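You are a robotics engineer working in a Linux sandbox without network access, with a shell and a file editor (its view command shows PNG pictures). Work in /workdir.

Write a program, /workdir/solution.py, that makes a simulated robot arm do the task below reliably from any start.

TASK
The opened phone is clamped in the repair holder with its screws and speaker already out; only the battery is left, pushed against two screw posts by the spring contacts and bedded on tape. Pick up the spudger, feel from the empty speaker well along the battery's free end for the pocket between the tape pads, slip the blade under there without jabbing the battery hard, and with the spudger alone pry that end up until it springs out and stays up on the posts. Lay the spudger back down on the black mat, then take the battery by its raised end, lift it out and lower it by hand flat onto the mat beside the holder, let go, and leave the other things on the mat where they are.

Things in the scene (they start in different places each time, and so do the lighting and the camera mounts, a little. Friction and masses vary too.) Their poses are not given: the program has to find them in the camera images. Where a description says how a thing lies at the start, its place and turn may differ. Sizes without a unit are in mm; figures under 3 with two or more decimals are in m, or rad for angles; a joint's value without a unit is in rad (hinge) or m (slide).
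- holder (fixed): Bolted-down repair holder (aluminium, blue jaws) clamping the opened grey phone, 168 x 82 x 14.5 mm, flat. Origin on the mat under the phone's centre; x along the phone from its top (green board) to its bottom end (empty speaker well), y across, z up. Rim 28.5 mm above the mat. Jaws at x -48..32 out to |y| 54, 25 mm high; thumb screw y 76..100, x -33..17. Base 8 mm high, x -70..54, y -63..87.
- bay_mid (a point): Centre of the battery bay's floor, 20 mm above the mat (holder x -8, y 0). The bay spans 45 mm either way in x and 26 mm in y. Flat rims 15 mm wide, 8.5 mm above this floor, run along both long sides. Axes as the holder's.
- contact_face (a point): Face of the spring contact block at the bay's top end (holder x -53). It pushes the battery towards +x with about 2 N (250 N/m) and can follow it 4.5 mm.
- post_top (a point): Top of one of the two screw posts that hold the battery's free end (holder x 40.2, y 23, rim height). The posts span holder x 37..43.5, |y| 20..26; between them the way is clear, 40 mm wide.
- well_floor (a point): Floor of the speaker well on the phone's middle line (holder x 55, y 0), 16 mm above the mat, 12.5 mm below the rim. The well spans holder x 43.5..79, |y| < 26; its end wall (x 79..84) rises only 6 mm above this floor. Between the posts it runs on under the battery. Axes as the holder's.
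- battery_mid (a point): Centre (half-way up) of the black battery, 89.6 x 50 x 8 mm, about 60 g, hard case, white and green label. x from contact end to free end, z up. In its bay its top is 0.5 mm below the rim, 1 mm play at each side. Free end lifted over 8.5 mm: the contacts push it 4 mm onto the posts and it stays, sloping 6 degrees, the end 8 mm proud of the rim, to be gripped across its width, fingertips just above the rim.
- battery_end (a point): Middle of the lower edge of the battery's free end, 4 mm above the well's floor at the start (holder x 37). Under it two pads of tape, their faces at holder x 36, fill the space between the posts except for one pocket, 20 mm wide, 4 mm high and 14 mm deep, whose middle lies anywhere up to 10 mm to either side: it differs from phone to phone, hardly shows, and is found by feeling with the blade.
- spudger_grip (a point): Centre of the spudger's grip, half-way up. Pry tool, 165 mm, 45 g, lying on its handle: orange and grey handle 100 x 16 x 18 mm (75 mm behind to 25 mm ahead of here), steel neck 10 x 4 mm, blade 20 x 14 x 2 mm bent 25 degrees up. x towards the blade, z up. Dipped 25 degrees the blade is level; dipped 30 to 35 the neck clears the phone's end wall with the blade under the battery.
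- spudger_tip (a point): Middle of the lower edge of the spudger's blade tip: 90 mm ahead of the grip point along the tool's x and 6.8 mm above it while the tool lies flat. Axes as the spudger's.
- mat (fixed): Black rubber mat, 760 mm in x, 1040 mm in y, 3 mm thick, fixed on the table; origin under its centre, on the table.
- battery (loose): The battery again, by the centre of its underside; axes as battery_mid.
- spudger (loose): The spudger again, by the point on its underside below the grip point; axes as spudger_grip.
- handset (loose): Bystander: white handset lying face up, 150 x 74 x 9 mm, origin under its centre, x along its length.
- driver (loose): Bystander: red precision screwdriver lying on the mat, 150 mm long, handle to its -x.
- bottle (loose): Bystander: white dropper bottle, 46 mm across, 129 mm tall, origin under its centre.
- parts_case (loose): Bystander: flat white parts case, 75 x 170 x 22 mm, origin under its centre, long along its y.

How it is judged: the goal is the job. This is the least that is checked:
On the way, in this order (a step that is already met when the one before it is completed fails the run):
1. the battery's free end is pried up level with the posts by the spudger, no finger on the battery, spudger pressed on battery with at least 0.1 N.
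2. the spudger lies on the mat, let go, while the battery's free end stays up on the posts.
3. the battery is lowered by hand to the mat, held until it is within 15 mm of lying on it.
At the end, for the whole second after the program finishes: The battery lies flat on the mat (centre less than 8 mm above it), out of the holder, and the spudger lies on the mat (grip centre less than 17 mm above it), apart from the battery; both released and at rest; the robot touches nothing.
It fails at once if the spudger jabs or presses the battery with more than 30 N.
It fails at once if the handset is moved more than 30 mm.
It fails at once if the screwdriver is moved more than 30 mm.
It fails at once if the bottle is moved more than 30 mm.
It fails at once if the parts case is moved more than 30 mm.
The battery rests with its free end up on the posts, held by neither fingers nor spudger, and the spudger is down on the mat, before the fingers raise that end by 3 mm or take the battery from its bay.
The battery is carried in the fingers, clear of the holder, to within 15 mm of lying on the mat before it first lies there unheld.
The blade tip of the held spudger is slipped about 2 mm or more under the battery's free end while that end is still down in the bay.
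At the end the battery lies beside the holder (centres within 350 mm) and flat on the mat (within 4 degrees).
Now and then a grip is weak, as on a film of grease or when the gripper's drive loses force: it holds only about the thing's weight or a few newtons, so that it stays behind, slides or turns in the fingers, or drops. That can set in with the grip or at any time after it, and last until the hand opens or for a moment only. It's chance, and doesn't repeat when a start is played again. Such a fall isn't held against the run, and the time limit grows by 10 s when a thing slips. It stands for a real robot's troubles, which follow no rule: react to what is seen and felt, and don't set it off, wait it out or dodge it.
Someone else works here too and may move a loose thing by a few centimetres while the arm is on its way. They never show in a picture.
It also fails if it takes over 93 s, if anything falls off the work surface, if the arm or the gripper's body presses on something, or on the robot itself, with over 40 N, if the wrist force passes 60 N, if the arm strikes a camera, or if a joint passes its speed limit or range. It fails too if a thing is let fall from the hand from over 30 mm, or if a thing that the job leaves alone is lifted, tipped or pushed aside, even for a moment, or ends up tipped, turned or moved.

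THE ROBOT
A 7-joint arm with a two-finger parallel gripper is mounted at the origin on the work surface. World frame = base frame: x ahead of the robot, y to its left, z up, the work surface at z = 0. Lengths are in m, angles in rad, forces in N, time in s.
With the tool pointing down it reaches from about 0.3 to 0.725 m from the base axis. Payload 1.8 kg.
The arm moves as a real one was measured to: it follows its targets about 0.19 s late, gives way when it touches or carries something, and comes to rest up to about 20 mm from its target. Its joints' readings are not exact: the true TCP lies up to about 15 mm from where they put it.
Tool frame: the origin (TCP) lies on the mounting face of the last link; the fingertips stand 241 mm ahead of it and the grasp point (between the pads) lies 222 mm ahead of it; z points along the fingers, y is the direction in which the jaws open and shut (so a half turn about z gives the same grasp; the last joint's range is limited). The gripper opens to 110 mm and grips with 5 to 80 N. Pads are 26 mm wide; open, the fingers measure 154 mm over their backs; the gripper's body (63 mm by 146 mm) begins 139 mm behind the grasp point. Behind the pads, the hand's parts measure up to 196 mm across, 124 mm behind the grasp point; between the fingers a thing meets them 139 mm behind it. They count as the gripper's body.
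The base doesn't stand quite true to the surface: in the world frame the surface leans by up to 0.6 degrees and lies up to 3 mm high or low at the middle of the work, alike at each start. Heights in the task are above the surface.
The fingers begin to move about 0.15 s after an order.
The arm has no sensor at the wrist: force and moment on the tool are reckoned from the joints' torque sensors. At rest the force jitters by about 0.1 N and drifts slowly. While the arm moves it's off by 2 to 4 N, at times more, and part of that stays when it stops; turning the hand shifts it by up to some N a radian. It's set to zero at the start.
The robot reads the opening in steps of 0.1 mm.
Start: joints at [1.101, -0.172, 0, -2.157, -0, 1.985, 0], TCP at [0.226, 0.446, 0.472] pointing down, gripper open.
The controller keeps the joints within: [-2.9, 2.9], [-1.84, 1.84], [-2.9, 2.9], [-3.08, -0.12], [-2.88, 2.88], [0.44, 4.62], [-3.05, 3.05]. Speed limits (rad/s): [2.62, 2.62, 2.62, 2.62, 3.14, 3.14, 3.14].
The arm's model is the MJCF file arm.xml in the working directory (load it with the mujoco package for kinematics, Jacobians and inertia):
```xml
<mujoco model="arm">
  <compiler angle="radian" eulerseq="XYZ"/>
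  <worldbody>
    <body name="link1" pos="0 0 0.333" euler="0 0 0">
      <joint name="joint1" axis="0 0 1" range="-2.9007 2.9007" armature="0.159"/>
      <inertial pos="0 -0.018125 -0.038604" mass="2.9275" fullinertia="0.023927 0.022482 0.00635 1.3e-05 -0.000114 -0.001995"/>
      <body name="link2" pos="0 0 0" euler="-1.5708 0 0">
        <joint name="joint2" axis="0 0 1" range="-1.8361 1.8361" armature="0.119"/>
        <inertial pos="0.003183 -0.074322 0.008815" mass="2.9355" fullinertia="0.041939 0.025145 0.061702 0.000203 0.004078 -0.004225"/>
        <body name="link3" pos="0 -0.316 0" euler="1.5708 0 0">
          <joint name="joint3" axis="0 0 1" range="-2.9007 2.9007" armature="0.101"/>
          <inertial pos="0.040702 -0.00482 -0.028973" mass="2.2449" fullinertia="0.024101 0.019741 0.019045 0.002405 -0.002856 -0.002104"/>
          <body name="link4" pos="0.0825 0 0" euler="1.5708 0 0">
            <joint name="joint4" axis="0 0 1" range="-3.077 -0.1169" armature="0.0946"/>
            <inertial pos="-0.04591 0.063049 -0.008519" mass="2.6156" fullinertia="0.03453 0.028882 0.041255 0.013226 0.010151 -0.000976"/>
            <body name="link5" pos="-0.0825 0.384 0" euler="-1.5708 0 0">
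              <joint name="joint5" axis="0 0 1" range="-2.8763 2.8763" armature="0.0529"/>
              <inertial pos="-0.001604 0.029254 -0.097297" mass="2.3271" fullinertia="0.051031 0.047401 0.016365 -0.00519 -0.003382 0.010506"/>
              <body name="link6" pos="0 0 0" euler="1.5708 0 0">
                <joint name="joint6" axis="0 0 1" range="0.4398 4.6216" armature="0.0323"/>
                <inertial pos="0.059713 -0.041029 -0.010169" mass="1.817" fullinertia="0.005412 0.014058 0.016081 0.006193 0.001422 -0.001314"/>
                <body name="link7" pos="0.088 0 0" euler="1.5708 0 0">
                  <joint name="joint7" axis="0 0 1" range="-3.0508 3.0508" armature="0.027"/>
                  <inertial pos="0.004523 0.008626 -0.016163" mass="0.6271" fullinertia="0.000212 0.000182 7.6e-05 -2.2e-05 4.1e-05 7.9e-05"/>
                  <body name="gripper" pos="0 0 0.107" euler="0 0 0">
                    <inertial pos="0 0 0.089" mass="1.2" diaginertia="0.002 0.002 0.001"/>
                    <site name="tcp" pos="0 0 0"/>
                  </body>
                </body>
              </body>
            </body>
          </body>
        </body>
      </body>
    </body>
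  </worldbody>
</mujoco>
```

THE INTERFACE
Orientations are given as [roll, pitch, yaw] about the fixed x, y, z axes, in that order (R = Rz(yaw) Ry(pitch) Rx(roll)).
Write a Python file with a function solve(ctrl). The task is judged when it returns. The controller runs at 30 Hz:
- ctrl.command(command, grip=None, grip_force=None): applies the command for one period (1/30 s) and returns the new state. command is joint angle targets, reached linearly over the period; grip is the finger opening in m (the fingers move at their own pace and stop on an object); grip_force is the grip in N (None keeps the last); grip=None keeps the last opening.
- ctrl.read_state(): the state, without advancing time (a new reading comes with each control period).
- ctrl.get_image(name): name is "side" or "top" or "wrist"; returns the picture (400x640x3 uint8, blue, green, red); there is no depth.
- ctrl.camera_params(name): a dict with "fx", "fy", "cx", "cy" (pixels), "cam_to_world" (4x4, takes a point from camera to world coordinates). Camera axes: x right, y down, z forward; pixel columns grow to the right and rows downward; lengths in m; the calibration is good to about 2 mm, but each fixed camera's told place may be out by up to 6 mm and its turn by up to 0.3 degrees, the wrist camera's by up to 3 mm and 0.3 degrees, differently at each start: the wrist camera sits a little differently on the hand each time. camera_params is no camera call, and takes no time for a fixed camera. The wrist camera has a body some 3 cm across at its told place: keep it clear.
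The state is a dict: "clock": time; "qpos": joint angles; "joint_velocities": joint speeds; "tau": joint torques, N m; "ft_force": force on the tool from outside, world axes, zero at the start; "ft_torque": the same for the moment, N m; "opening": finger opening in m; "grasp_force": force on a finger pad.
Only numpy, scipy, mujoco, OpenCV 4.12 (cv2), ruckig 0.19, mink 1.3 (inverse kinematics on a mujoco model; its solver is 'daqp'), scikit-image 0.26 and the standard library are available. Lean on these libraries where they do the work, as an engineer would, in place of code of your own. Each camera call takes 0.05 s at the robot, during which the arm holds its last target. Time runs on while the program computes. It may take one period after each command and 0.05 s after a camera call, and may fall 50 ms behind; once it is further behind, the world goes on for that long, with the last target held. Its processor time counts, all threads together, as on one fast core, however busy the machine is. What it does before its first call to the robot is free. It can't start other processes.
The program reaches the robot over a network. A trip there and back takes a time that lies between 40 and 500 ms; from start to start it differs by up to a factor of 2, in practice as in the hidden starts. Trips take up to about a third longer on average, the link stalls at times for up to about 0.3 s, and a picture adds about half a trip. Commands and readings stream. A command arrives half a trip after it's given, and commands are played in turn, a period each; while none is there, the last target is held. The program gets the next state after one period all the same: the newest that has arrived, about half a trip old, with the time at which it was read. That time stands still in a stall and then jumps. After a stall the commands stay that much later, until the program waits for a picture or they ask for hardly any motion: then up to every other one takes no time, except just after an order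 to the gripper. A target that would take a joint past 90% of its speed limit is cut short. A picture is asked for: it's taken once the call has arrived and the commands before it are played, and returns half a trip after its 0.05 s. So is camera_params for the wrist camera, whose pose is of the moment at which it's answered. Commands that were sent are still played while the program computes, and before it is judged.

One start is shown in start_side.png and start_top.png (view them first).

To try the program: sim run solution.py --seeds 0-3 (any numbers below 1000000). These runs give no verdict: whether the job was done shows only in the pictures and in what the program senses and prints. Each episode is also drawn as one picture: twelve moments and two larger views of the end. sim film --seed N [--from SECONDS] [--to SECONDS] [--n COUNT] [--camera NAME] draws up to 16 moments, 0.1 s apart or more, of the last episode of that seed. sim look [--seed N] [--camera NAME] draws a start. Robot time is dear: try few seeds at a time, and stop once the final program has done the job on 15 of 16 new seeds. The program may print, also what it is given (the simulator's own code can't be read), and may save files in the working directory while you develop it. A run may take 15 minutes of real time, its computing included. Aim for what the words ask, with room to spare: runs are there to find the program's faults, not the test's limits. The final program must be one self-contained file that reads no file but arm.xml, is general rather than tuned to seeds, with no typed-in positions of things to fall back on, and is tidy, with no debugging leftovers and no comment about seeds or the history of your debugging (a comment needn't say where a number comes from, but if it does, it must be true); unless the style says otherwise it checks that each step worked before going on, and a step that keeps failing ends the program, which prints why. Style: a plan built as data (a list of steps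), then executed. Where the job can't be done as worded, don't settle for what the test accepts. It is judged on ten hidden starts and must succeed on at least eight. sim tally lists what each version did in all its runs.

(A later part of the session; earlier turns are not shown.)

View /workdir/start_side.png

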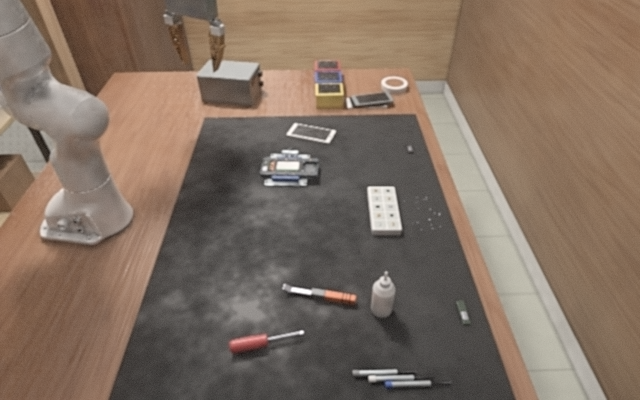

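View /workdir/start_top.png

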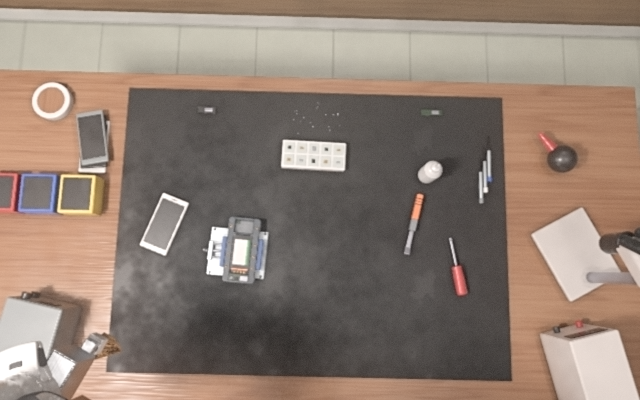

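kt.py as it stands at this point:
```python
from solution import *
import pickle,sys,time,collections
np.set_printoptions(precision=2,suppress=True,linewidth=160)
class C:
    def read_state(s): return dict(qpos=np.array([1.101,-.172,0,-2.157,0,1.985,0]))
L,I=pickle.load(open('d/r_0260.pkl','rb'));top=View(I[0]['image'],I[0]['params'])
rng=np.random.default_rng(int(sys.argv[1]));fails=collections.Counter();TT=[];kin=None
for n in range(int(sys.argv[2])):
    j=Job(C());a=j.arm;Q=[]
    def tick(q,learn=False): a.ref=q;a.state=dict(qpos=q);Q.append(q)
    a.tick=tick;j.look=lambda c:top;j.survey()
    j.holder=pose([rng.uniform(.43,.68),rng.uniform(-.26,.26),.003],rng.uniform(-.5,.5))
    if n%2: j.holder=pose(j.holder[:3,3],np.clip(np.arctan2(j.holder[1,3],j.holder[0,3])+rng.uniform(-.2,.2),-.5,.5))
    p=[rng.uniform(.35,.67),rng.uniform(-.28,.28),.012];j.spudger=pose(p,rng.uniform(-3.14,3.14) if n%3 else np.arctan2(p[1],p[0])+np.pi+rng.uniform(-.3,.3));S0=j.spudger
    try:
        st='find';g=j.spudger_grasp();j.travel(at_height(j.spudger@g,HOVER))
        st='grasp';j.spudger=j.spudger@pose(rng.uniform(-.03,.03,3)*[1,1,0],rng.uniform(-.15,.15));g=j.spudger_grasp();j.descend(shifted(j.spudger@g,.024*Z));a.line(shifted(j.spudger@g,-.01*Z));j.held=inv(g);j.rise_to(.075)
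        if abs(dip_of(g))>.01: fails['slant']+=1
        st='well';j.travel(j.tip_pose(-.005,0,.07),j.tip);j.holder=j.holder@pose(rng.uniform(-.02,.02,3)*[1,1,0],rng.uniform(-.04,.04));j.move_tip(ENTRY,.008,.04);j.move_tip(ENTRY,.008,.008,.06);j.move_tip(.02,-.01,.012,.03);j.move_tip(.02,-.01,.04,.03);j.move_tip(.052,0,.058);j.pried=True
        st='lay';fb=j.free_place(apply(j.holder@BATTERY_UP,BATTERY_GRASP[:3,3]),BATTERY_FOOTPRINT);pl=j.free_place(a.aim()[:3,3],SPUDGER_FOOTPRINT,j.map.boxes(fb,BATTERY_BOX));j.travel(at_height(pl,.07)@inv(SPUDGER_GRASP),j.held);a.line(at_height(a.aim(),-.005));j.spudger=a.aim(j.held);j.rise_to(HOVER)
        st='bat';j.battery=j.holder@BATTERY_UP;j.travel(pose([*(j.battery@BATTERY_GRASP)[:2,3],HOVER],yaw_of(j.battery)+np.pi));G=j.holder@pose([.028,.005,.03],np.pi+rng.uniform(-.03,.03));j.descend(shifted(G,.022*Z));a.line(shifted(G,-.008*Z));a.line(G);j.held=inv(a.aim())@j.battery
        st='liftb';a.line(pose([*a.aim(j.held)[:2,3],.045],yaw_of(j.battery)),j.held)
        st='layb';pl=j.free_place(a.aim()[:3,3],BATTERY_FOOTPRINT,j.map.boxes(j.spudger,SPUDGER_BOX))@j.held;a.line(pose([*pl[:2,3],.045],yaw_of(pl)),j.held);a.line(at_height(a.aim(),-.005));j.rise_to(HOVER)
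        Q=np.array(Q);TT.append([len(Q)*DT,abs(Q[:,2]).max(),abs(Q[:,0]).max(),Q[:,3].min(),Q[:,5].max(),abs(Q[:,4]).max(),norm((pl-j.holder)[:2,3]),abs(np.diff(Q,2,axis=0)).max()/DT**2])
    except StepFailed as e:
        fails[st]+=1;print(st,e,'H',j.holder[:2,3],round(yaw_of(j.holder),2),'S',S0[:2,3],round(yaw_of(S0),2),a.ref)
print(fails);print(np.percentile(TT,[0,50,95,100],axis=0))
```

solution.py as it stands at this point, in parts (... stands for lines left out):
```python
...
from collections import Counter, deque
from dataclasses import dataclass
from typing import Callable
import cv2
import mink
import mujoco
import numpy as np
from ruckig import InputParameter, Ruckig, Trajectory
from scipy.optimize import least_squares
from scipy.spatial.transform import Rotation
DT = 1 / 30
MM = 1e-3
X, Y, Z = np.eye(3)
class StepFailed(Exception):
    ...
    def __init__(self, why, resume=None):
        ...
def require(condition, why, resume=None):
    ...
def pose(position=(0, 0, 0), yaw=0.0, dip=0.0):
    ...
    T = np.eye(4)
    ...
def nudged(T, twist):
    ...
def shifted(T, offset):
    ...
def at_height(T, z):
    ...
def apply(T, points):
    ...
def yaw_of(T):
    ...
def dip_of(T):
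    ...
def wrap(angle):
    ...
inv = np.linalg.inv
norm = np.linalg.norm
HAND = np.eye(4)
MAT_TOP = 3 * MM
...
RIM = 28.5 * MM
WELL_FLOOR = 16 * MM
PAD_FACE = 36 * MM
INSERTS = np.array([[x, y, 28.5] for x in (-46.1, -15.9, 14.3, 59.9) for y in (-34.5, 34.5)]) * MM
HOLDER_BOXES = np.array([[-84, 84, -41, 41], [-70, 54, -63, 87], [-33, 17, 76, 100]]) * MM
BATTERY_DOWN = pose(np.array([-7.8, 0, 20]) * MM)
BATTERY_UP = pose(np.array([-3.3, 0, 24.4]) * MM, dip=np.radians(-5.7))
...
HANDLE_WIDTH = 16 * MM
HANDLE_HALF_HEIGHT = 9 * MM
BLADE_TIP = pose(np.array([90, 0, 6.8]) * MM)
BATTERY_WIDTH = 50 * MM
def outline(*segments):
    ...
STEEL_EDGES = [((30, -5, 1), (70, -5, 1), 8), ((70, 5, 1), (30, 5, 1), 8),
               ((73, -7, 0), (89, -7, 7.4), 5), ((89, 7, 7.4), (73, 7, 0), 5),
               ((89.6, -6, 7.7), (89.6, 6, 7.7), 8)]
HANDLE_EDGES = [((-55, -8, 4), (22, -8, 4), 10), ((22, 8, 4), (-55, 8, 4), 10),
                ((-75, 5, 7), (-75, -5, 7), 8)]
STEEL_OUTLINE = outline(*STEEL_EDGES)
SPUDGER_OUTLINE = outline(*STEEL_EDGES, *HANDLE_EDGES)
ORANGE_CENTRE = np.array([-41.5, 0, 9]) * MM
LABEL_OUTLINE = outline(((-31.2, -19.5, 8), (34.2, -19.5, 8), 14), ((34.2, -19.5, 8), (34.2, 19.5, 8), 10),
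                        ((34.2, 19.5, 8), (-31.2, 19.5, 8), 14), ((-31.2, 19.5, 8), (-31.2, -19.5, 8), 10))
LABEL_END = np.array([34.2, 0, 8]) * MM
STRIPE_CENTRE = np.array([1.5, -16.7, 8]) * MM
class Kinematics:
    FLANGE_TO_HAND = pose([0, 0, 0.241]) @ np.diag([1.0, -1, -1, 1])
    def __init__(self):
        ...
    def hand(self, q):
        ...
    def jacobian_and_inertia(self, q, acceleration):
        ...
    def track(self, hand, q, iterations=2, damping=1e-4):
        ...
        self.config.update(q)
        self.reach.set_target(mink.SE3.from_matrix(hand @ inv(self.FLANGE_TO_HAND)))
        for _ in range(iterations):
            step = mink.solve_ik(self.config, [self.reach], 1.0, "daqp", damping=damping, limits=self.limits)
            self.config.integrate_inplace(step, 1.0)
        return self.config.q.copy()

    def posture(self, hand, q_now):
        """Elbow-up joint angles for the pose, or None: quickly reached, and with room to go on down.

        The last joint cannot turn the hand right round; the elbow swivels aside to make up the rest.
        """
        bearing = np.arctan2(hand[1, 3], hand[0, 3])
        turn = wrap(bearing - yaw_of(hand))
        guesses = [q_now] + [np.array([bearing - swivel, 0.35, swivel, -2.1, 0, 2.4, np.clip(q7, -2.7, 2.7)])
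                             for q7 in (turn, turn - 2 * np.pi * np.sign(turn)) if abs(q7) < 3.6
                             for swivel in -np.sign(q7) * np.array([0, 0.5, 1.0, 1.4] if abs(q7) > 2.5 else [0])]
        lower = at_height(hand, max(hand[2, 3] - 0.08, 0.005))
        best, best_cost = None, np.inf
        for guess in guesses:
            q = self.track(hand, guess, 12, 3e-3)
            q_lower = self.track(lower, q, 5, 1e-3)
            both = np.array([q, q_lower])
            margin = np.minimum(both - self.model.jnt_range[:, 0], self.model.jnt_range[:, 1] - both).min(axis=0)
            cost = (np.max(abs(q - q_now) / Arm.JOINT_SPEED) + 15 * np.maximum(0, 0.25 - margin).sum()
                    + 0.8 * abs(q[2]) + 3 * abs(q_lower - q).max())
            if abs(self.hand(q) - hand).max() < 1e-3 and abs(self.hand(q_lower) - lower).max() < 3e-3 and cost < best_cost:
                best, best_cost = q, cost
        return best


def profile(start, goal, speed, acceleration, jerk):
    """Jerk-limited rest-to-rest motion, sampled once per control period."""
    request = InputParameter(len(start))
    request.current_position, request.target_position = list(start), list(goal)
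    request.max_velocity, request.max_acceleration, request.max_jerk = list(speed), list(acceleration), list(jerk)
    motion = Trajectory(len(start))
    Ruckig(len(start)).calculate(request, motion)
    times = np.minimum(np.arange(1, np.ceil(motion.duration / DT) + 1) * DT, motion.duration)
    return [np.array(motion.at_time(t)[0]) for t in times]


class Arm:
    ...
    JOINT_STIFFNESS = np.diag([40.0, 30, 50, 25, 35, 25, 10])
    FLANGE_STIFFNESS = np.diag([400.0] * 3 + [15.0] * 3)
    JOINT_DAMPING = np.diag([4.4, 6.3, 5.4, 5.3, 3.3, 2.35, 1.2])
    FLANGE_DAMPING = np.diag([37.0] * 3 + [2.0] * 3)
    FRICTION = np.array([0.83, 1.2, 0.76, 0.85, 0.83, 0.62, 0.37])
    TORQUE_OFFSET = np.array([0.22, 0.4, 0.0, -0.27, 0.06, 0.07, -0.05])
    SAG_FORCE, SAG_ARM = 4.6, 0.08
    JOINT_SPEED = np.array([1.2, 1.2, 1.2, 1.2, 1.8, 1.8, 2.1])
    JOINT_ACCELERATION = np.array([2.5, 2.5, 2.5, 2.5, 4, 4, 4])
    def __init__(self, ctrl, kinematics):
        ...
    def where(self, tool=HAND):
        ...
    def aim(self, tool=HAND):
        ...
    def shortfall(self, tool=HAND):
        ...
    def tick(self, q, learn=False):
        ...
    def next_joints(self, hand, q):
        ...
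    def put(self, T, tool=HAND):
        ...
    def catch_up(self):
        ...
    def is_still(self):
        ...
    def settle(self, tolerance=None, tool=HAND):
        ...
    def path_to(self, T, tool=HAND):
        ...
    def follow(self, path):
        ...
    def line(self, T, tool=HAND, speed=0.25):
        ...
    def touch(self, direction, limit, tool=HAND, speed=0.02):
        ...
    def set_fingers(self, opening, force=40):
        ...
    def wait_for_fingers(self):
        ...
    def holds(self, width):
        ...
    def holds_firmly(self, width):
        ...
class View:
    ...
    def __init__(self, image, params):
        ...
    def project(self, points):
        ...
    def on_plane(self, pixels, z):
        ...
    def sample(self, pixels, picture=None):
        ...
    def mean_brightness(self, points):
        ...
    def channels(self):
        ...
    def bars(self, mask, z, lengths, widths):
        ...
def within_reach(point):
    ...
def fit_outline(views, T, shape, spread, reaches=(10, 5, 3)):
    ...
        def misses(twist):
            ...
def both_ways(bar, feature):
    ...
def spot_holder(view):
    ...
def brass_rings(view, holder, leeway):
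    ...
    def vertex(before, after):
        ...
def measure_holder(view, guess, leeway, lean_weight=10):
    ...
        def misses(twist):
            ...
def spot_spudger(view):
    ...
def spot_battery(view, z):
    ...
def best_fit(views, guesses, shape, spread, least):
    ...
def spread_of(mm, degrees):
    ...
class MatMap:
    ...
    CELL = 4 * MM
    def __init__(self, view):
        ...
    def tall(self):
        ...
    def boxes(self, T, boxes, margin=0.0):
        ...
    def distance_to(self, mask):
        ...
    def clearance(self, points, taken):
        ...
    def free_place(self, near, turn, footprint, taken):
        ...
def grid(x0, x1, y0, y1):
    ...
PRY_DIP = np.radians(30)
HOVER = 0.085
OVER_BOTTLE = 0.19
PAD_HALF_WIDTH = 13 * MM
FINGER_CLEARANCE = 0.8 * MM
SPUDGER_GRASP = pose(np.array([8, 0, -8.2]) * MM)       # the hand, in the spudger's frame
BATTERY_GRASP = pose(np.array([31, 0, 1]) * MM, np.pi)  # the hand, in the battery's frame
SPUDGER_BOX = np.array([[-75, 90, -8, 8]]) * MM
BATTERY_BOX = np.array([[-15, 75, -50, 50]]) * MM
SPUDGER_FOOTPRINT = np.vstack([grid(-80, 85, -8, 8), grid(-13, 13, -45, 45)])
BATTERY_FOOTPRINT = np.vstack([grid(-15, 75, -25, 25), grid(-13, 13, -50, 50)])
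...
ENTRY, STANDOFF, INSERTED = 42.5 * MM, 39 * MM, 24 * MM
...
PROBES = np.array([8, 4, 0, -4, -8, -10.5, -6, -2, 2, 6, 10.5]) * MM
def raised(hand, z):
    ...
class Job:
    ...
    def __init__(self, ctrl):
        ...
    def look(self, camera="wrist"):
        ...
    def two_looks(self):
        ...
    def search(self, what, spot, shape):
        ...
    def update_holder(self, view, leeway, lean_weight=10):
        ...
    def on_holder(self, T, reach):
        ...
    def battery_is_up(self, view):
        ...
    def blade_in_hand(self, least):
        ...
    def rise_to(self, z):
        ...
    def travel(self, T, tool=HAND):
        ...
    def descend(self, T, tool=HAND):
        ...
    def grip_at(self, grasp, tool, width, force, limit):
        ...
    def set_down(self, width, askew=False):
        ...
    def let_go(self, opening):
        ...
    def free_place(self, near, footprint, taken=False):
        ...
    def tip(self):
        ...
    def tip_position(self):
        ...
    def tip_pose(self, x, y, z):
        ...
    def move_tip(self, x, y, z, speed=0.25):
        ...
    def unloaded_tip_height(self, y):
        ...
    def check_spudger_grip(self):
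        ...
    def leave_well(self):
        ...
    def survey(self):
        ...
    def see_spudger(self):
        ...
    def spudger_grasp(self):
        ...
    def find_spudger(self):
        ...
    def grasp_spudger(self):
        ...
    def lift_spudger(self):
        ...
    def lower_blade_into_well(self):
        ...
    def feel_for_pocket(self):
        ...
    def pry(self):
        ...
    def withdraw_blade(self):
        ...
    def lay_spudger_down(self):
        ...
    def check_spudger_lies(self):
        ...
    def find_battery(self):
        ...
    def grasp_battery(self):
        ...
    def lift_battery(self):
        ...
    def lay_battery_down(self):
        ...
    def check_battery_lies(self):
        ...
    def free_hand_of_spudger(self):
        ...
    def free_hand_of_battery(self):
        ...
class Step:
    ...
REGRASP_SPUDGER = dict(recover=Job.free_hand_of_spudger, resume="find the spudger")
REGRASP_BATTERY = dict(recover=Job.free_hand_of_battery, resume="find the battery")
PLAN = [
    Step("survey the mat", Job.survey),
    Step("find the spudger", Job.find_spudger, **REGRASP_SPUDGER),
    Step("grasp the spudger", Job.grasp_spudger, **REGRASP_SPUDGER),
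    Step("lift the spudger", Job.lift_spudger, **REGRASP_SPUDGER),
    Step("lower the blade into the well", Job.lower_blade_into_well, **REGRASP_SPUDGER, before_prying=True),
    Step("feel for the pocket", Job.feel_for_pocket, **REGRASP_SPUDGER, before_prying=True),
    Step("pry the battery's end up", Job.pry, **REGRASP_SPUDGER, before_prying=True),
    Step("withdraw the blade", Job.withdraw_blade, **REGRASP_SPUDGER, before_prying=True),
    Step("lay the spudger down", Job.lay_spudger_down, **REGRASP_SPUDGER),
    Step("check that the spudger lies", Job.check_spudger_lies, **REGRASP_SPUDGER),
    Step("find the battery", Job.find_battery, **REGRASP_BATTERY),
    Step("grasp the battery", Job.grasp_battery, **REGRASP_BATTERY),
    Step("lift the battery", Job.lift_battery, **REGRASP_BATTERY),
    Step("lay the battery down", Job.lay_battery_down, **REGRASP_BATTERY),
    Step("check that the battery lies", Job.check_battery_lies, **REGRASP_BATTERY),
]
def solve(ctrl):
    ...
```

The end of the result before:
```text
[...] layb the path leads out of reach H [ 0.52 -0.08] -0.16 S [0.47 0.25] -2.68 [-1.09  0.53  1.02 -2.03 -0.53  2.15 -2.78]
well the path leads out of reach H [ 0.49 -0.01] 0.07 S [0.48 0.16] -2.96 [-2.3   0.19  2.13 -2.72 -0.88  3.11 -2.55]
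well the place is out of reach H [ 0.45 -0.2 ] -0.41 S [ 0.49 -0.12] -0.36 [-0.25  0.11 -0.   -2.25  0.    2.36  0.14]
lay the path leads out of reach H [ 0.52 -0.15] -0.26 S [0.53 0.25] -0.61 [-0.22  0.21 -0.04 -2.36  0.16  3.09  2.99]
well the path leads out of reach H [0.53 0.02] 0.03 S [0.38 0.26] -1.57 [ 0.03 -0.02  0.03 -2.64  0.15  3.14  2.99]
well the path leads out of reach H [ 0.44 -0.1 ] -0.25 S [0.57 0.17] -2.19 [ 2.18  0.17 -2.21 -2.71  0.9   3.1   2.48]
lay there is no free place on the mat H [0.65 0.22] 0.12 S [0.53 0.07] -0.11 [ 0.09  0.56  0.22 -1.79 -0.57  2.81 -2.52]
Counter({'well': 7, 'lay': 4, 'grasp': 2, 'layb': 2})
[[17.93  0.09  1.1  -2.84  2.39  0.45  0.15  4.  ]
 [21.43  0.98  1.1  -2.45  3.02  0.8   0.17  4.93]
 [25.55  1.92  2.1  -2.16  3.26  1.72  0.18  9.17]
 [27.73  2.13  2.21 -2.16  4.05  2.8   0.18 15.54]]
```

```bash
cd /workdir; python - <<'E'
exec(open('ed.py').read())
between("    def posture(self","def profile(",'''    def awkwardness(self, q):
        """Grows as small corrections of the hand's pose need large joint moves or meet the limits."""
        J = self.jacobian_and_inertia(q, np.zeros(7))[0]
        travel = norm(np.linalg.pinv(J) * ([0.025] * 3 + [0.06] * 3), axis=1)
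        margin = np.minimum(q - self.model.jnt_range[:, 0], self.model.jnt_range[:, 1] - q)
        return 5 * travel.max() + 15 * np.maximum(0, travel + 0.1 - margin).sum()

    def posture(self, hand, q_now):
        """Elbow-up joint angles for the pose, or None: quickly reached, and handy down to the mat.

        The last joint cannot turn the hand right round; the elbow swivels aside to make up the rest.
        """
        bearing = np.arctan2(hand[1, 3], hand[0, 3])
        turn = wrap(bearing - yaw_of(hand))
        guesses = [q_now, np.array([bearing, 0.3, 0, -2.1, 0, 2.4, np.clip(turn, -2.7, 2.7)])]
        if abs(turn) > 2.4:
            guesses += [np.array([bearing + side * swivel, lean, -side * swivel, -2.3, side * q5, 2.6, side * (2.6 - q5)])
                        for side in (-1, 1) for q5 in (0.3, 1.2)
                        for swivel, lean in ((0.5, 0.4), (1.0, 0.5), (1.4, 0.5), (1.3, 0.8), (-1.2, -0.5), (-0.8, -0.5))]
        lower = at_height(hand, max(hand[2, 3] - 0.07, 0.005))
        best, best_cost = None, np.inf
        for guess in guesses:
            q = self.track(hand, guess, 14, 3e-3)
            if abs(self.hand(q) - hand).max() < 1e-3:
                q_lower = self.track(lower, q, 5, 1e-3)
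                cost = (np.max(abs(q - q_now) / Arm.JOINT_SPEED) + abs(q[1] * np.sin(q[2])) + 0.3 * abs(q[2])
                        + self.awkwardness(q) + self.awkwardness(q_lower) + 3 * abs(q_lower - q).max())
                if cost < best_cost:
                    best, best_cost = q, cost
        return best


''')
save()
s=open('kt.py').read().replace("j.survey()","j.survey();j.map.taken[:,50:250]&=(np.arange(225)>170)[:,None]|(np.arange(225)<18)[:,None]").replace(".max()/DT**2])",".max()/DT**2,abs(Q[:,1]*np.sin(Q[:,2])).max()])")
open('kt.py','w').write(s)
E
for s in 1 2 3 4; do OMP_NUM_THREADS=1 python kt.py $s 100 > k$s.txt & done; wait; cat k?.txt
```

```text
well the path leads out of reach H [0.46 0.07] 0.05 S [0.4  0.25] -2.17 [-0.9  -0.2   1.26 -2.67  0.8   3.1   2.68]
liftb the path leads out of reach H [ 0.43 -0.07] 0.1 S [ 0.55 -0.14] -0.63 [-1.27  0.01  1.13 -2.53 -0.01  2.53  2.94]
well the path leads out of reach H [0.47 0.14] 0.11 S [0.61 0.17] -1.05 [-0.8  -0.21  1.25 -2.68  0.82  3.1   2.68]
well the path leads out of reach H [ 0.45 -0.18] -0.34 S [0.42 0.11] -2.32 [-1.03 -0.13  0.77 -2.69  0.84  3.11  2.44]
well the path leads out of reach H [ 0.49 -0.06] -0.22 S [ 0.5  -0.01] -1.1 [-1.16 -0.17  1.2  -2.67  0.8   3.11  2.61]
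well the path leads out of reach H [0.47 0.18] 0.44 S [0.52 0.28] -1.53 [-0.35 -0.07  0.86 -2.64  0.67  3.12  2.54]
Counter({'well': 5, 'liftb': 1})
[[18.    0.07  1.1  -2.81  2.31  0.41  0.14  4.    0.03]
 [22.63  1.63  1.42 -2.45  2.76  1.52  0.17  4.77  0.77]
 [26.62  2.14  2.51 -2.16  3.09  1.79  0.18  6.91  1.18]
 [27.93  2.39  2.84 -2.16  4.03  2.3   0.19 12.26  1.37]]
bat the path leads out of reach H [ 0.44 -0.04] -0.17 S [ 0.52 -0.28] 2.44 [ 1.32 -0.17 -1.42 -2.49 -0.26  2.45 -2.85]
grasp the path leads out of reach H [ 0.67 -0.17] -0.35 S [0.49 0.05] 3.07 [ 1.55 -0.04 -1.49 -2.56 -0.07  2.55 -2.99]
well the path leads out of reach H [ 0.43 -0.12] -0.35 S [ 0.59 -0.18] -1.25 [-1.   -0.23  0.94 -2.77  0.76  3.12  2.73]
layb the path leads out of reach H [0.48 0.22] 0.4 S [ 0.5  -0.09] 2.41 [-1.35  0.28  1.92 -2.58 -0.31  2.37 -2.4 ]
well the path leads out of reach H [0.44 0.23] 0.51 S [ 0.55 -0.11] -1.8 [-0.28 -0.11  0.87 -2.68  0.71  3.12  2.58]
layb the path leads out of reach H [0.45 0.24] 0.42 S [ 0.4  -0.06] 2.84 [-1.29  0.29  1.94 -2.59 -0.32  2.37 -2.4 ]
lay there is no free place on the mat H [0.58 0.23] 0.36 S [0.57 0.01] -2.45 [ 1.48  0.94 -1.23 -1.92  1.46  2.45  2.31]
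Counter({'well': 2, 'layb': 2, 'bat': 1, 'grasp': 1, 'lay': 1})
[[18.27  0.11  1.1  -2.9   2.32  0.37  0.14  4.    0.03]
 [23.07  1.66  1.49 -2.5   2.75  1.58  0.16  4.69  0.78]
 [26.23  2.17  2.62 -2.16  3.23  1.8   0.18  7.19  1.24]
 [28.07  2.42  2.84 -2.16  3.97  2.6   0.19 15.59  1.49]]
bat the path leads out of reach H [0.46 0.09] 0.43 S [0.42 0.07] -1.27 [-1.1  -0.07  1.31 -2.39  0.1   2.37  2.86]
grasp the path leads out of reach H [ 0.56 -0.05] -0.16 S [0.41 0.24] -2.77 [ 1.74 -0.21 -1.21 -2.45 -0.27  2.36 -2.78]
bat the path leads out of reach H [0.45 0.02] 0.18 S [0.44 0.08] -2.39 [-1.28 -0.2   1.34 -2.42  0.27  2.35  2.82]
bat the path leads out of reach H [0.45 0.05] 0.26 S [0.44 0.08] 0.85 [-1.43 -0.    1.55 -2.46  0.    2.46  2.99]
well the path leads out of reach H [0.48 0.11] 0.26 S [ 0.62 -0.12] -1.61 [-0.44 -0.12  0.79 -2.68  0.8   3.11  2.47]
grasp the path leads out of reach H [0.51 0.26] 0.5 S [0.46 0.19] -2.92 [ 1.73 -0.14 -1.33 -2.4  -0.19  2.36 -2.84]
well the path leads out of reach H [ 0.47 -0.2 ] -0.34 S [0.6  0.08] -2.54 [-1.21 -0.09  0.95 -2.66  0.59  3.13  2.68]
well the path leads out of reach H [ 0.48 -0.02] 0.04 S [ 0.61 -0.12] -0.72 [-0.75 -0.05  0.8  -2.62  0.74  3.1   2.42]
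well the path leads out of reach H [0.44 0.03] 0.07 S [ 0.57 -0.21] 2.95 [-0.16 -0.24  0.44 -2.85  0.69  3.15  2.67]
Counter({'well': 4, 'bat': 3, 'grasp': 2})
[[18.3   0.08  1.1  -2.83  2.43  0.4   0.14  4.    0.02]
 [22.93  1.62  1.55 -2.51  2.77  1.47  0.16  4.76  0.71]
 [26.57  2.19  2.41 -2.16  3.27  1.78  0.18  6.38  1.14]
 [27.03  2.32  2.84 -2.16  3.67  2.53  0.19  9.47  1.39]]
bat the path leads out of reach H [0.45 0.1 ] -0.02 S [0.51 0.05] -2.77 [ 1.49 -0.1  -1.29 -2.4  -0.14  2.37 -2.82]
layb the path leads out of reach H [0.53 0.1 ] 0.06 S [ 0.42 -0.07] -3.04 [-0.74  0.56  1.   -1.99 -0.53  2.13 -2.68]
bat the path leads out of reach H [ 0.43 -0.1 ] -0.32 S [ 0.47 -0.19] 2.14 [ 1.26 -0.13 -1.49 -2.47 -0.2   2.45 -2.91]
grasp the path leads out of reach H [ 0.51 -0.22] -0.24 S [0.46 0.2 ] -2.94 [ 1.7  -0.1  -1.29 -2.4  -0.14  2.37 -2.83]
grasp the path leads out of reach H [0.68 0.2 ] 0.37 S [ 0.47 -0.05] 2.94 [ 1.15 -0.25 -1.25 -2.45 -0.34  2.34 -2.79]
grasp the path leads out of reach H [0.54 0.01] 0.31 S [0.39 0.26] -2.63 [ 2.07 -0.14 -1.46 -2.57 -0.25  2.54 -2.97]
bat the path leads out of reach H [ 0.46 -0.04] -0.26 S [ 0.36 -0.04] 2.65 [ 1.23 -0.15 -1.33 -2.41 -0.21  2.36 -2.83]
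Counter({'bat': 3, 'grasp': 3, 'layb': 1})
[[17.7   0.13  1.1  -2.86  2.33  0.4   0.14  4.    0.02]
 [22.67  1.61  1.3  -2.46  2.78  1.55  0.17  4.81  0.76]
 [26.84  2.11  2.38 -2.16  3.22  1.8   0.18  7.27  1.29]
 [28.37  2.22  2.65 -2.16  3.84  2.51  0.19 19.42  1.38]]
```

```bash
cd /workdir; cat > km.py <<'E'
from solution import *
np.set_printoptions(precision=2,suppress=True,linewidth=160)
k=Kinematics();tool=inv(SPUDGER_GRASP)@BLADE_TIP
for r in(.44,.5,.56,.64):
  print('r',r);H=pose([r,0,.003]);A=H@pose([-.005,0,.07],np.pi,PRY_DIP)@inv(tool);B=H@pose([.03,0,.02],np.pi,PRY_DIP)@inv(tool)
  for sw,lean in((.3,.2),(.8,.3),(1.1,.4),(1.3,.5),(1.4,.65),(1.4,.8),(-1.3,-.4),(-1.3,-.6)):
    for q5 in(.6,1.4):
      q=k.track(A,np.array([sw,lean,-sw,-2.4,q5,2.8,3.1-q5]),14,3e-3);ql=k.track(B,q,8,1e-3)
      if q5>1 or abs(k.hand(q)-A).max()<1e-3: print(sw,lean,q5,q,ql,f'err {abs(k.hand(q)-A).max():.4f} awk {k.awkwardness(q):.1f} {k.awkwardness(ql):.1f} lean {q[1]*np.sin(q[2]):.2f}')
E
python km.py
```

```text
r 0.44
0.3 0.2 0.6 [-0.1  -0.22  0.2  -2.86  0.42  3.17  2.83] [-0.22  0.05  0.26 -2.76  0.19  3.34  2.99] err 0.0000 awk 3.9 15.6 lean -0.04
0.3 0.2 1.4 [-0.04 -0.16  0.23 -2.81  0.89  3.21  2.43] [-0.15  0.07  0.37 -2.63  1.19  3.29  2.14] err 0.0127 awk 2.9 27.5 lean -0.04
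0.8 0.3 1.4 [ 0.87 -0.09 -0.6  -2.68  1.51  3.33  1.83] [ 0.86  0.12 -0.63 -2.53  1.65  3.2   1.73] err 0.0292 awk 671.9 3.7 lean 0.05
1.1 0.4 1.4 [ 1.62 -0.34 -1.32 -2.52  1.9   3.61  1.3 ] [ 2.24 -0.23 -1.99 -2.53  1.51  3.44  1.74] err 0.0001 awk 1.2 4.9 lean 0.33
1.3 0.5 0.6 [ 2.25  0.37 -2.03 -2.74  1.32  2.94  2.16] [ 2.36 -0.15 -2.13 -2.6   1.28  3.37  2.  ] err 0.0000 awk 1.1 28.2 lean -0.33
1.3 0.5 1.4 [ 2.14  0.47 -1.92 -2.73  1.41  2.85  2.11] [ 1.44  0.26 -1.22 -2.55  1.67  3.04  1.79] err 0.0000 awk 1.0 1.9 lean -0.44
1.4 0.65 0.6 [ 2.3   0.34 -2.08 -2.74  1.28  2.98  2.18] [ 2.38 -0.14 -2.15 -2.61  1.26  3.37  2.03] err 0.0000 awk 1.1 30.3 lean -0.29
1.4 0.65 1.4 [ 2.07  0.56 -1.86 -2.72  1.47  2.76  2.09] [ 1.55  0.37 -1.34 -2.56  1.69  2.94  1.82] err 0.0000 awk 0.9 1.4 lean -0.54
1.4 0.8 0.6 [ 2.28  0.35 -2.06 -2.74  1.29  2.97  2.17] [ 2.38 -0.15 -2.14 -2.61  1.27  3.37  2.02] err 0.0000 awk 1.1 29.7 lean -0.31
1.4 0.8 1.4 [ 2.04  0.62 -1.83 -2.72  1.51  2.7   2.08] [ 1.6   0.47 -1.4  -2.56  1.71  2.85  1.85] err 0.0000 awk 0.9 1.2 lean -0.60
-1.3 -0.4 0.6 [-0.69 -0.28  0.9  -2.76  1.16  3.04  2.26] [-0.71  0.12  0.93 -2.63  1.15  3.35  2.14] err 0.0000 awk 1.3 6.5 lean -0.22
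-1.3 -0.4 1.4 [-1.07 -0.56  1.28 -2.72  1.47  2.76  2.09] [-1.59 -0.37  1.8  -2.56  1.69  2.94  1.82] err 0.0000 awk 0.9 1.4 lean -0.54
-1.3 -0.6 0.6 [-0.71 -0.28  0.93 -2.76  1.18  3.03  2.25] [-0.72  0.12  0.94 -2.63  1.17  3.35  2.12] err 0.0000 awk 1.3 6.5 lean -0.23
-1.3 -0.6 1.4 [-1.11 -0.63  1.31 -2.72  1.51  2.69  2.08] [-1.54 -0.47  1.74 -2.56  1.71  2.84  1.85] err 0.0000 awk 0.9 1.2 lean -0.61
r 0.5
0.3 0.2 1.4 [ 0.46 -0.02 -0.4  -2.67  0.37  3.19  2.82] [ 0.11  0.18  0.03 -2.52  0.73  3.25  2.53] err 0.0180 awk 26.5 3.3 lean 0.01
0.8 0.3 1.4 [ 1.46  0.06 -1.32 -2.62  0.75  3.16  2.54] [ 0.68  0.23 -0.5  -2.42  1.29  3.14  2.07] err 0.0113 awk 19.1 2.5 lean -0.06
1.1 0.4 1.4 [ 1.81  0.25 -1.64 -2.58  1.15  2.99  2.26] [ 1.04  0.32 -0.87 -2.4   1.45  3.03  1.98] err 0.0000 awk 1.6 1.7 lean -0.25
1.3 0.5 0.6 [ 1.9   0.16 -1.74 -2.61  0.94  3.07  2.41] [ 0.81  0.1  -0.69 -2.6   0.51  3.18  2.77] err 0.0003 awk 1.9 9.7 lean -0.16
1.3 0.5 1.4 [ 1.76  0.41 -1.61 -2.55  1.34  2.85  2.15] [ 1.22  0.42 -1.06 -2.39  1.53  2.93  1.96] err 0.0000 awk 1.1 1.3 lean -0.41
1.4 0.65 0.6 [ 1.88  0.17 -1.72 -2.6   0.98  3.06  2.39] [ 0.48  0.17 -0.33 -2.52  0.83  3.19  2.48] err 0.0001 awk 1.8 3.2 lean -0.17
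1.4 0.65 1.4 [ 1.74  0.54 -1.61 -2.54  1.44  2.73  2.11] [ 1.34  0.53 -1.2  -2.39  1.6   2.81  1.96] err 0.0000 awk 0.9 1.0 lean -0.54
1.4 0.8 0.6 [ 1.87  0.18 -1.71 -2.6   1.    3.05  2.36] [ 0.47  0.19 -0.3  -2.47  1.05  3.19  2.28] err 0.0001 awk 1.8 2.6 lean -0.18
1.4 0.8 1.4 [ 1.74  0.62 -1.61 -2.54  1.49  2.67  2.1 ] [ 1.39  0.61 -1.26 -2.4   1.64  2.74  1.96] err 0.0000 awk 0.8 0.9 lean -0.62
-1.3 -0.4 0.6 [-1.16 -0.13  1.31 -2.62  0.84  3.09  2.49] [-0.18  0.15  0.19 -2.59  0.14  3.27  2.99] err 0.0000 awk 1.8 5.2 lean -0.13
-1.3 -0.4 1.4 [-1.39 -0.44  1.54 -2.55  1.36  2.83  2.14] [-1.9  -0.44  2.05 -2.39  1.55  2.91  1.96] err 0.0000 awk 1.1 1.2 lean -0.44
-1.3 -0.6 0.6 [-1.19 -0.14  1.34 -2.62  0.88  3.08  2.46] [-0.74  0.06  0.75 -2.65  0.13  3.22  2.99] err 0.0000 awk 1.8 14.6 lean -0.14
-1.3 -0.6 1.4 [-1.4  -0.54  1.53 -2.54  1.44  2.74  2.11] [-1.81 -0.53  1.95 -2.39  1.6   2.81  1.96] err 0.0000 awk 0.9 1.0 lean -0.54
r 0.56
0.3 0.2 0.6 [ 0.52  0.1  -0.47 -2.48  0.32  3.1   2.89] [ 0.29  0.31 -0.18 -2.33  0.69  3.15  2.57] err 0.0001 awk 8.0 1.5 lean -0.05
0.3 0.2 1.4 [ 0.79  0.13 -0.71 -2.47  0.53  3.08  2.73] [ 0.48  0.33 -0.35 -2.29  0.95  3.11  2.37] err 0.0002 awk 5.1 1.3 lean -0.08
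0.8 0.3 0.6 [ 0.93  0.15 -0.83 -2.45  0.65  3.06  2.63] [ 0.58  0.35 -0.45 -2.27  1.05  3.08  2.3 ] err 0.0000 awk 3.0 1.4 lean -0.11
0.8 0.3 1.4 [ 1.17  0.23 -1.05 -2.42  0.92  3.    2.44] [ 0.78  0.41 -0.66 -2.24  1.22  3.    2.19] err 0.0000 awk 1.5 1.3 lean -0.20
1.1 0.4 0.6 [ 1.1   0.2  -0.99 -2.43  0.83  3.03  2.5 ] [ 0.71  0.39 -0.59 -2.25  1.17  3.03  2.22] err 0.0000 awk 1.6 1.3 lean -0.17
1.1 0.4 1.4 [ 1.36  0.39 -1.26 -2.38  1.2   2.87  2.25] [ 1.01  0.51 -0.91 -2.22  1.39  2.87  2.1 ] err 0.0000 awk 1.0 1.0 lean -0.37
1.3 0.5 0.6 [ 1.17  0.23 -1.06 -2.42  0.92  3.    2.43] [ 0.78  0.41 -0.66 -2.24  1.22  3.    2.19] err 0.0000 awk 1.5 1.3 lean -0.20
1.3 0.5 1.4 [ 1.44  0.53 -1.36 -2.36  1.34  2.75  2.18] [ 1.14  0.62 -1.06 -2.22  1.49  2.76  2.08] err 0.0000 awk 0.8 0.9 lean -0.51
1.4 0.65 0.6 [ 1.21  0.25 -1.09 -2.41  0.97  2.98  2.4 ] [ 0.82  0.42 -0.7  -2.24  1.25  2.98  2.17] err 0.0000 awk 1.4 1.2 lean -0.22
1.4 0.65 1.4 [ 1.47  0.62 -1.4  -2.35  1.42  2.66  2.16] [ 1.2   0.7  -1.14 -2.21  1.55  2.69  2.07] err 0.0000 awk 0.7 0.8 lean -0.61
1.4 0.8 0.6 [ 1.23  0.27 -1.12 -2.41  1.    2.97  2.38] [ 0.85  0.43 -0.73 -2.24  1.27  2.97  2.16] err 0.0000 awk 1.3 1.2 lean -0.24
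1.4 0.8 1.4 [ 1.48  0.68 -1.43 -2.35  1.46  2.61  2.15] [ 1.24  0.75 -1.19 -2.21  1.59  2.64  2.07] err 0.0000 awk 0.7 0.7 lean -0.68
-1.3 -0.4 0.6 [-2.04 -0.2   2.15 -2.43  0.83  3.02  2.5 ] [-2.43 -0.39  2.55 -2.25  1.17  3.03  2.22] err 0.0001 awk 1.6 1.3 lean -0.17
-1.3 -0.4 1.4 [-1.75 -0.43  1.85 -2.37  1.24  2.83  2.23] [-2.09 -0.55  2.18 -2.22  1.42  2.84  2.09] err 0.0000 awk 0.9 1.0 lean -0.41
-1.3 -0.6 0.6 [-2.   -0.22  2.11 -2.42  0.89  3.01  2.46] [-2.38 -0.4   2.5  -2.25  1.2   3.01  2.2 ] err 0.0000 awk 1.5 1.3 lean -0.19
-1.3 -0.6 1.4 [-1.7  -0.53  1.78 -2.36  1.35  2.74  2.18] [-2.   -0.63  2.08 -2.22  1.5   2.76  2.07] err 0.0000 awk 0.8 0.9 lean -0.52
r 0.64
0.3 0.2 0.6 [ 0.45  0.31 -0.4  -2.19  0.48  2.98  2.77] [ 0.33  0.49 -0.28 -2.05  0.61  3.02  2.67] err 0.0000 awk 1.8 0.8 lean -0.12
0.3 0.2 1.4 [ 0.66  0.35 -0.61 -2.17  0.71  2.94  2.61] [ 0.5   0.53 -0.45 -2.01  0.86  2.96  2.5 ] err 0.0000 awk 0.9 0.8 lean -0.20
0.8 0.3 0.6 [ 0.74  0.38 -0.69 -2.16  0.8   2.92  2.55] [ 0.57  0.55 -0.52 -2.    0.95  2.93  2.44] err 0.0000 awk 0.8 0.8 lean -0.24
0.8 0.3 1.4 [ 0.95  0.48 -0.91 -2.13  1.04  2.82  2.4 ] [ 0.77  0.64 -0.75 -1.97  1.18  2.82  2.31] err 0.0000 awk 0.8 0.8 lean -0.38
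1.1 0.4 0.6 [ 0.83  0.41 -0.79 -2.14  0.9   2.88  2.48] [ 0.66  0.58 -0.62 -1.99  1.05  2.89  2.38] err 0.0000 awk 0.8 0.8 lean -0.29
1.1 0.4 1.4 [ 1.1   0.61 -1.1  -2.1   1.23  2.69  2.3 ] [ 0.92  0.75 -0.94 -1.95  1.35  2.7   2.24] err 0.0000 awk 0.7 0.7 lean -0.55
1.3 0.5 0.6 [ 0.87  0.43 -0.83 -2.14  0.95  2.86  2.45] [ 0.7   0.6  -0.66 -1.98  1.09  2.87  2.35] err 0.0000 awk 0.8 0.8 lean -0.32
1.3 0.5 1.4 [ 1.16  0.7  -1.19 -2.09  1.32  2.62  2.27] [ 0.99  0.82 -1.03 -1.95  1.42  2.63  2.23] err 0.0000 awk 0.7 0.7 lean -0.64
1.4 0.65 0.6 [ 0.91  0.45 -0.87 -2.13  0.99  2.84  2.43] [ 0.73  0.62 -0.7  -1.98  1.13  2.85  2.33] err 0.0000 awk 0.8 0.8 lean -0.34
1.4 0.65 1.4 [ 1.19  0.74 -1.23 -2.09  1.37  2.57  2.25] [ 1.02  0.86 -1.07 -1.95  1.46  2.59  2.22] err 0.0000 awk 0.6 0.7 lean -0.70
1.4 0.8 0.6 [ 0.94  0.47 -0.9  -2.13  1.02  2.83  2.41] [ 0.76  0.63 -0.73 -1.97  1.16  2.83  2.32] err 0.0000 awk 0.8 0.8 lean -0.37
1.4 0.8 1.4 [ 1.21  0.79 -1.27 -2.09  1.41  2.53  2.24] [ 1.04  0.9  -1.11 -1.95  1.5   2.55  2.21] err 0.0000 awk 0.6 0.6 lean -0.76
-1.3 -0.4 0.6 [-2.27 -0.43  2.31 -2.14  0.95  2.86  2.45] [-2.44 -0.6   2.48 -1.98  1.1   2.87  2.35] err 0.0000 awk 0.8 0.8 lean -0.32
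-1.3 -0.4 1.4 [-2.1  -0.54  2.12 -2.11  1.14  2.76  2.34] [-2.28 -0.7   2.29 -1.96  1.27  2.76  2.27] err 0.0000 awk 0.7 0.8 lean -0.46
-1.3 -0.6 0.6 [-2.28 -0.43  2.32 -2.14  0.94  2.87  2.46] [-2.45 -0.6   2.49 -1.98  1.09  2.87  2.36] err 0.0000 awk 0.8 0.8 lean -0.31
-1.3 -0.6 1.4 [-2.05 -0.6   2.05 -2.1   1.22  2.7   2.3 ] [-2.23 -0.75  2.21 -1.95  1.34  2.7   2.25] err 0.0000 awk 0.7 0.7 lean -0.54
```

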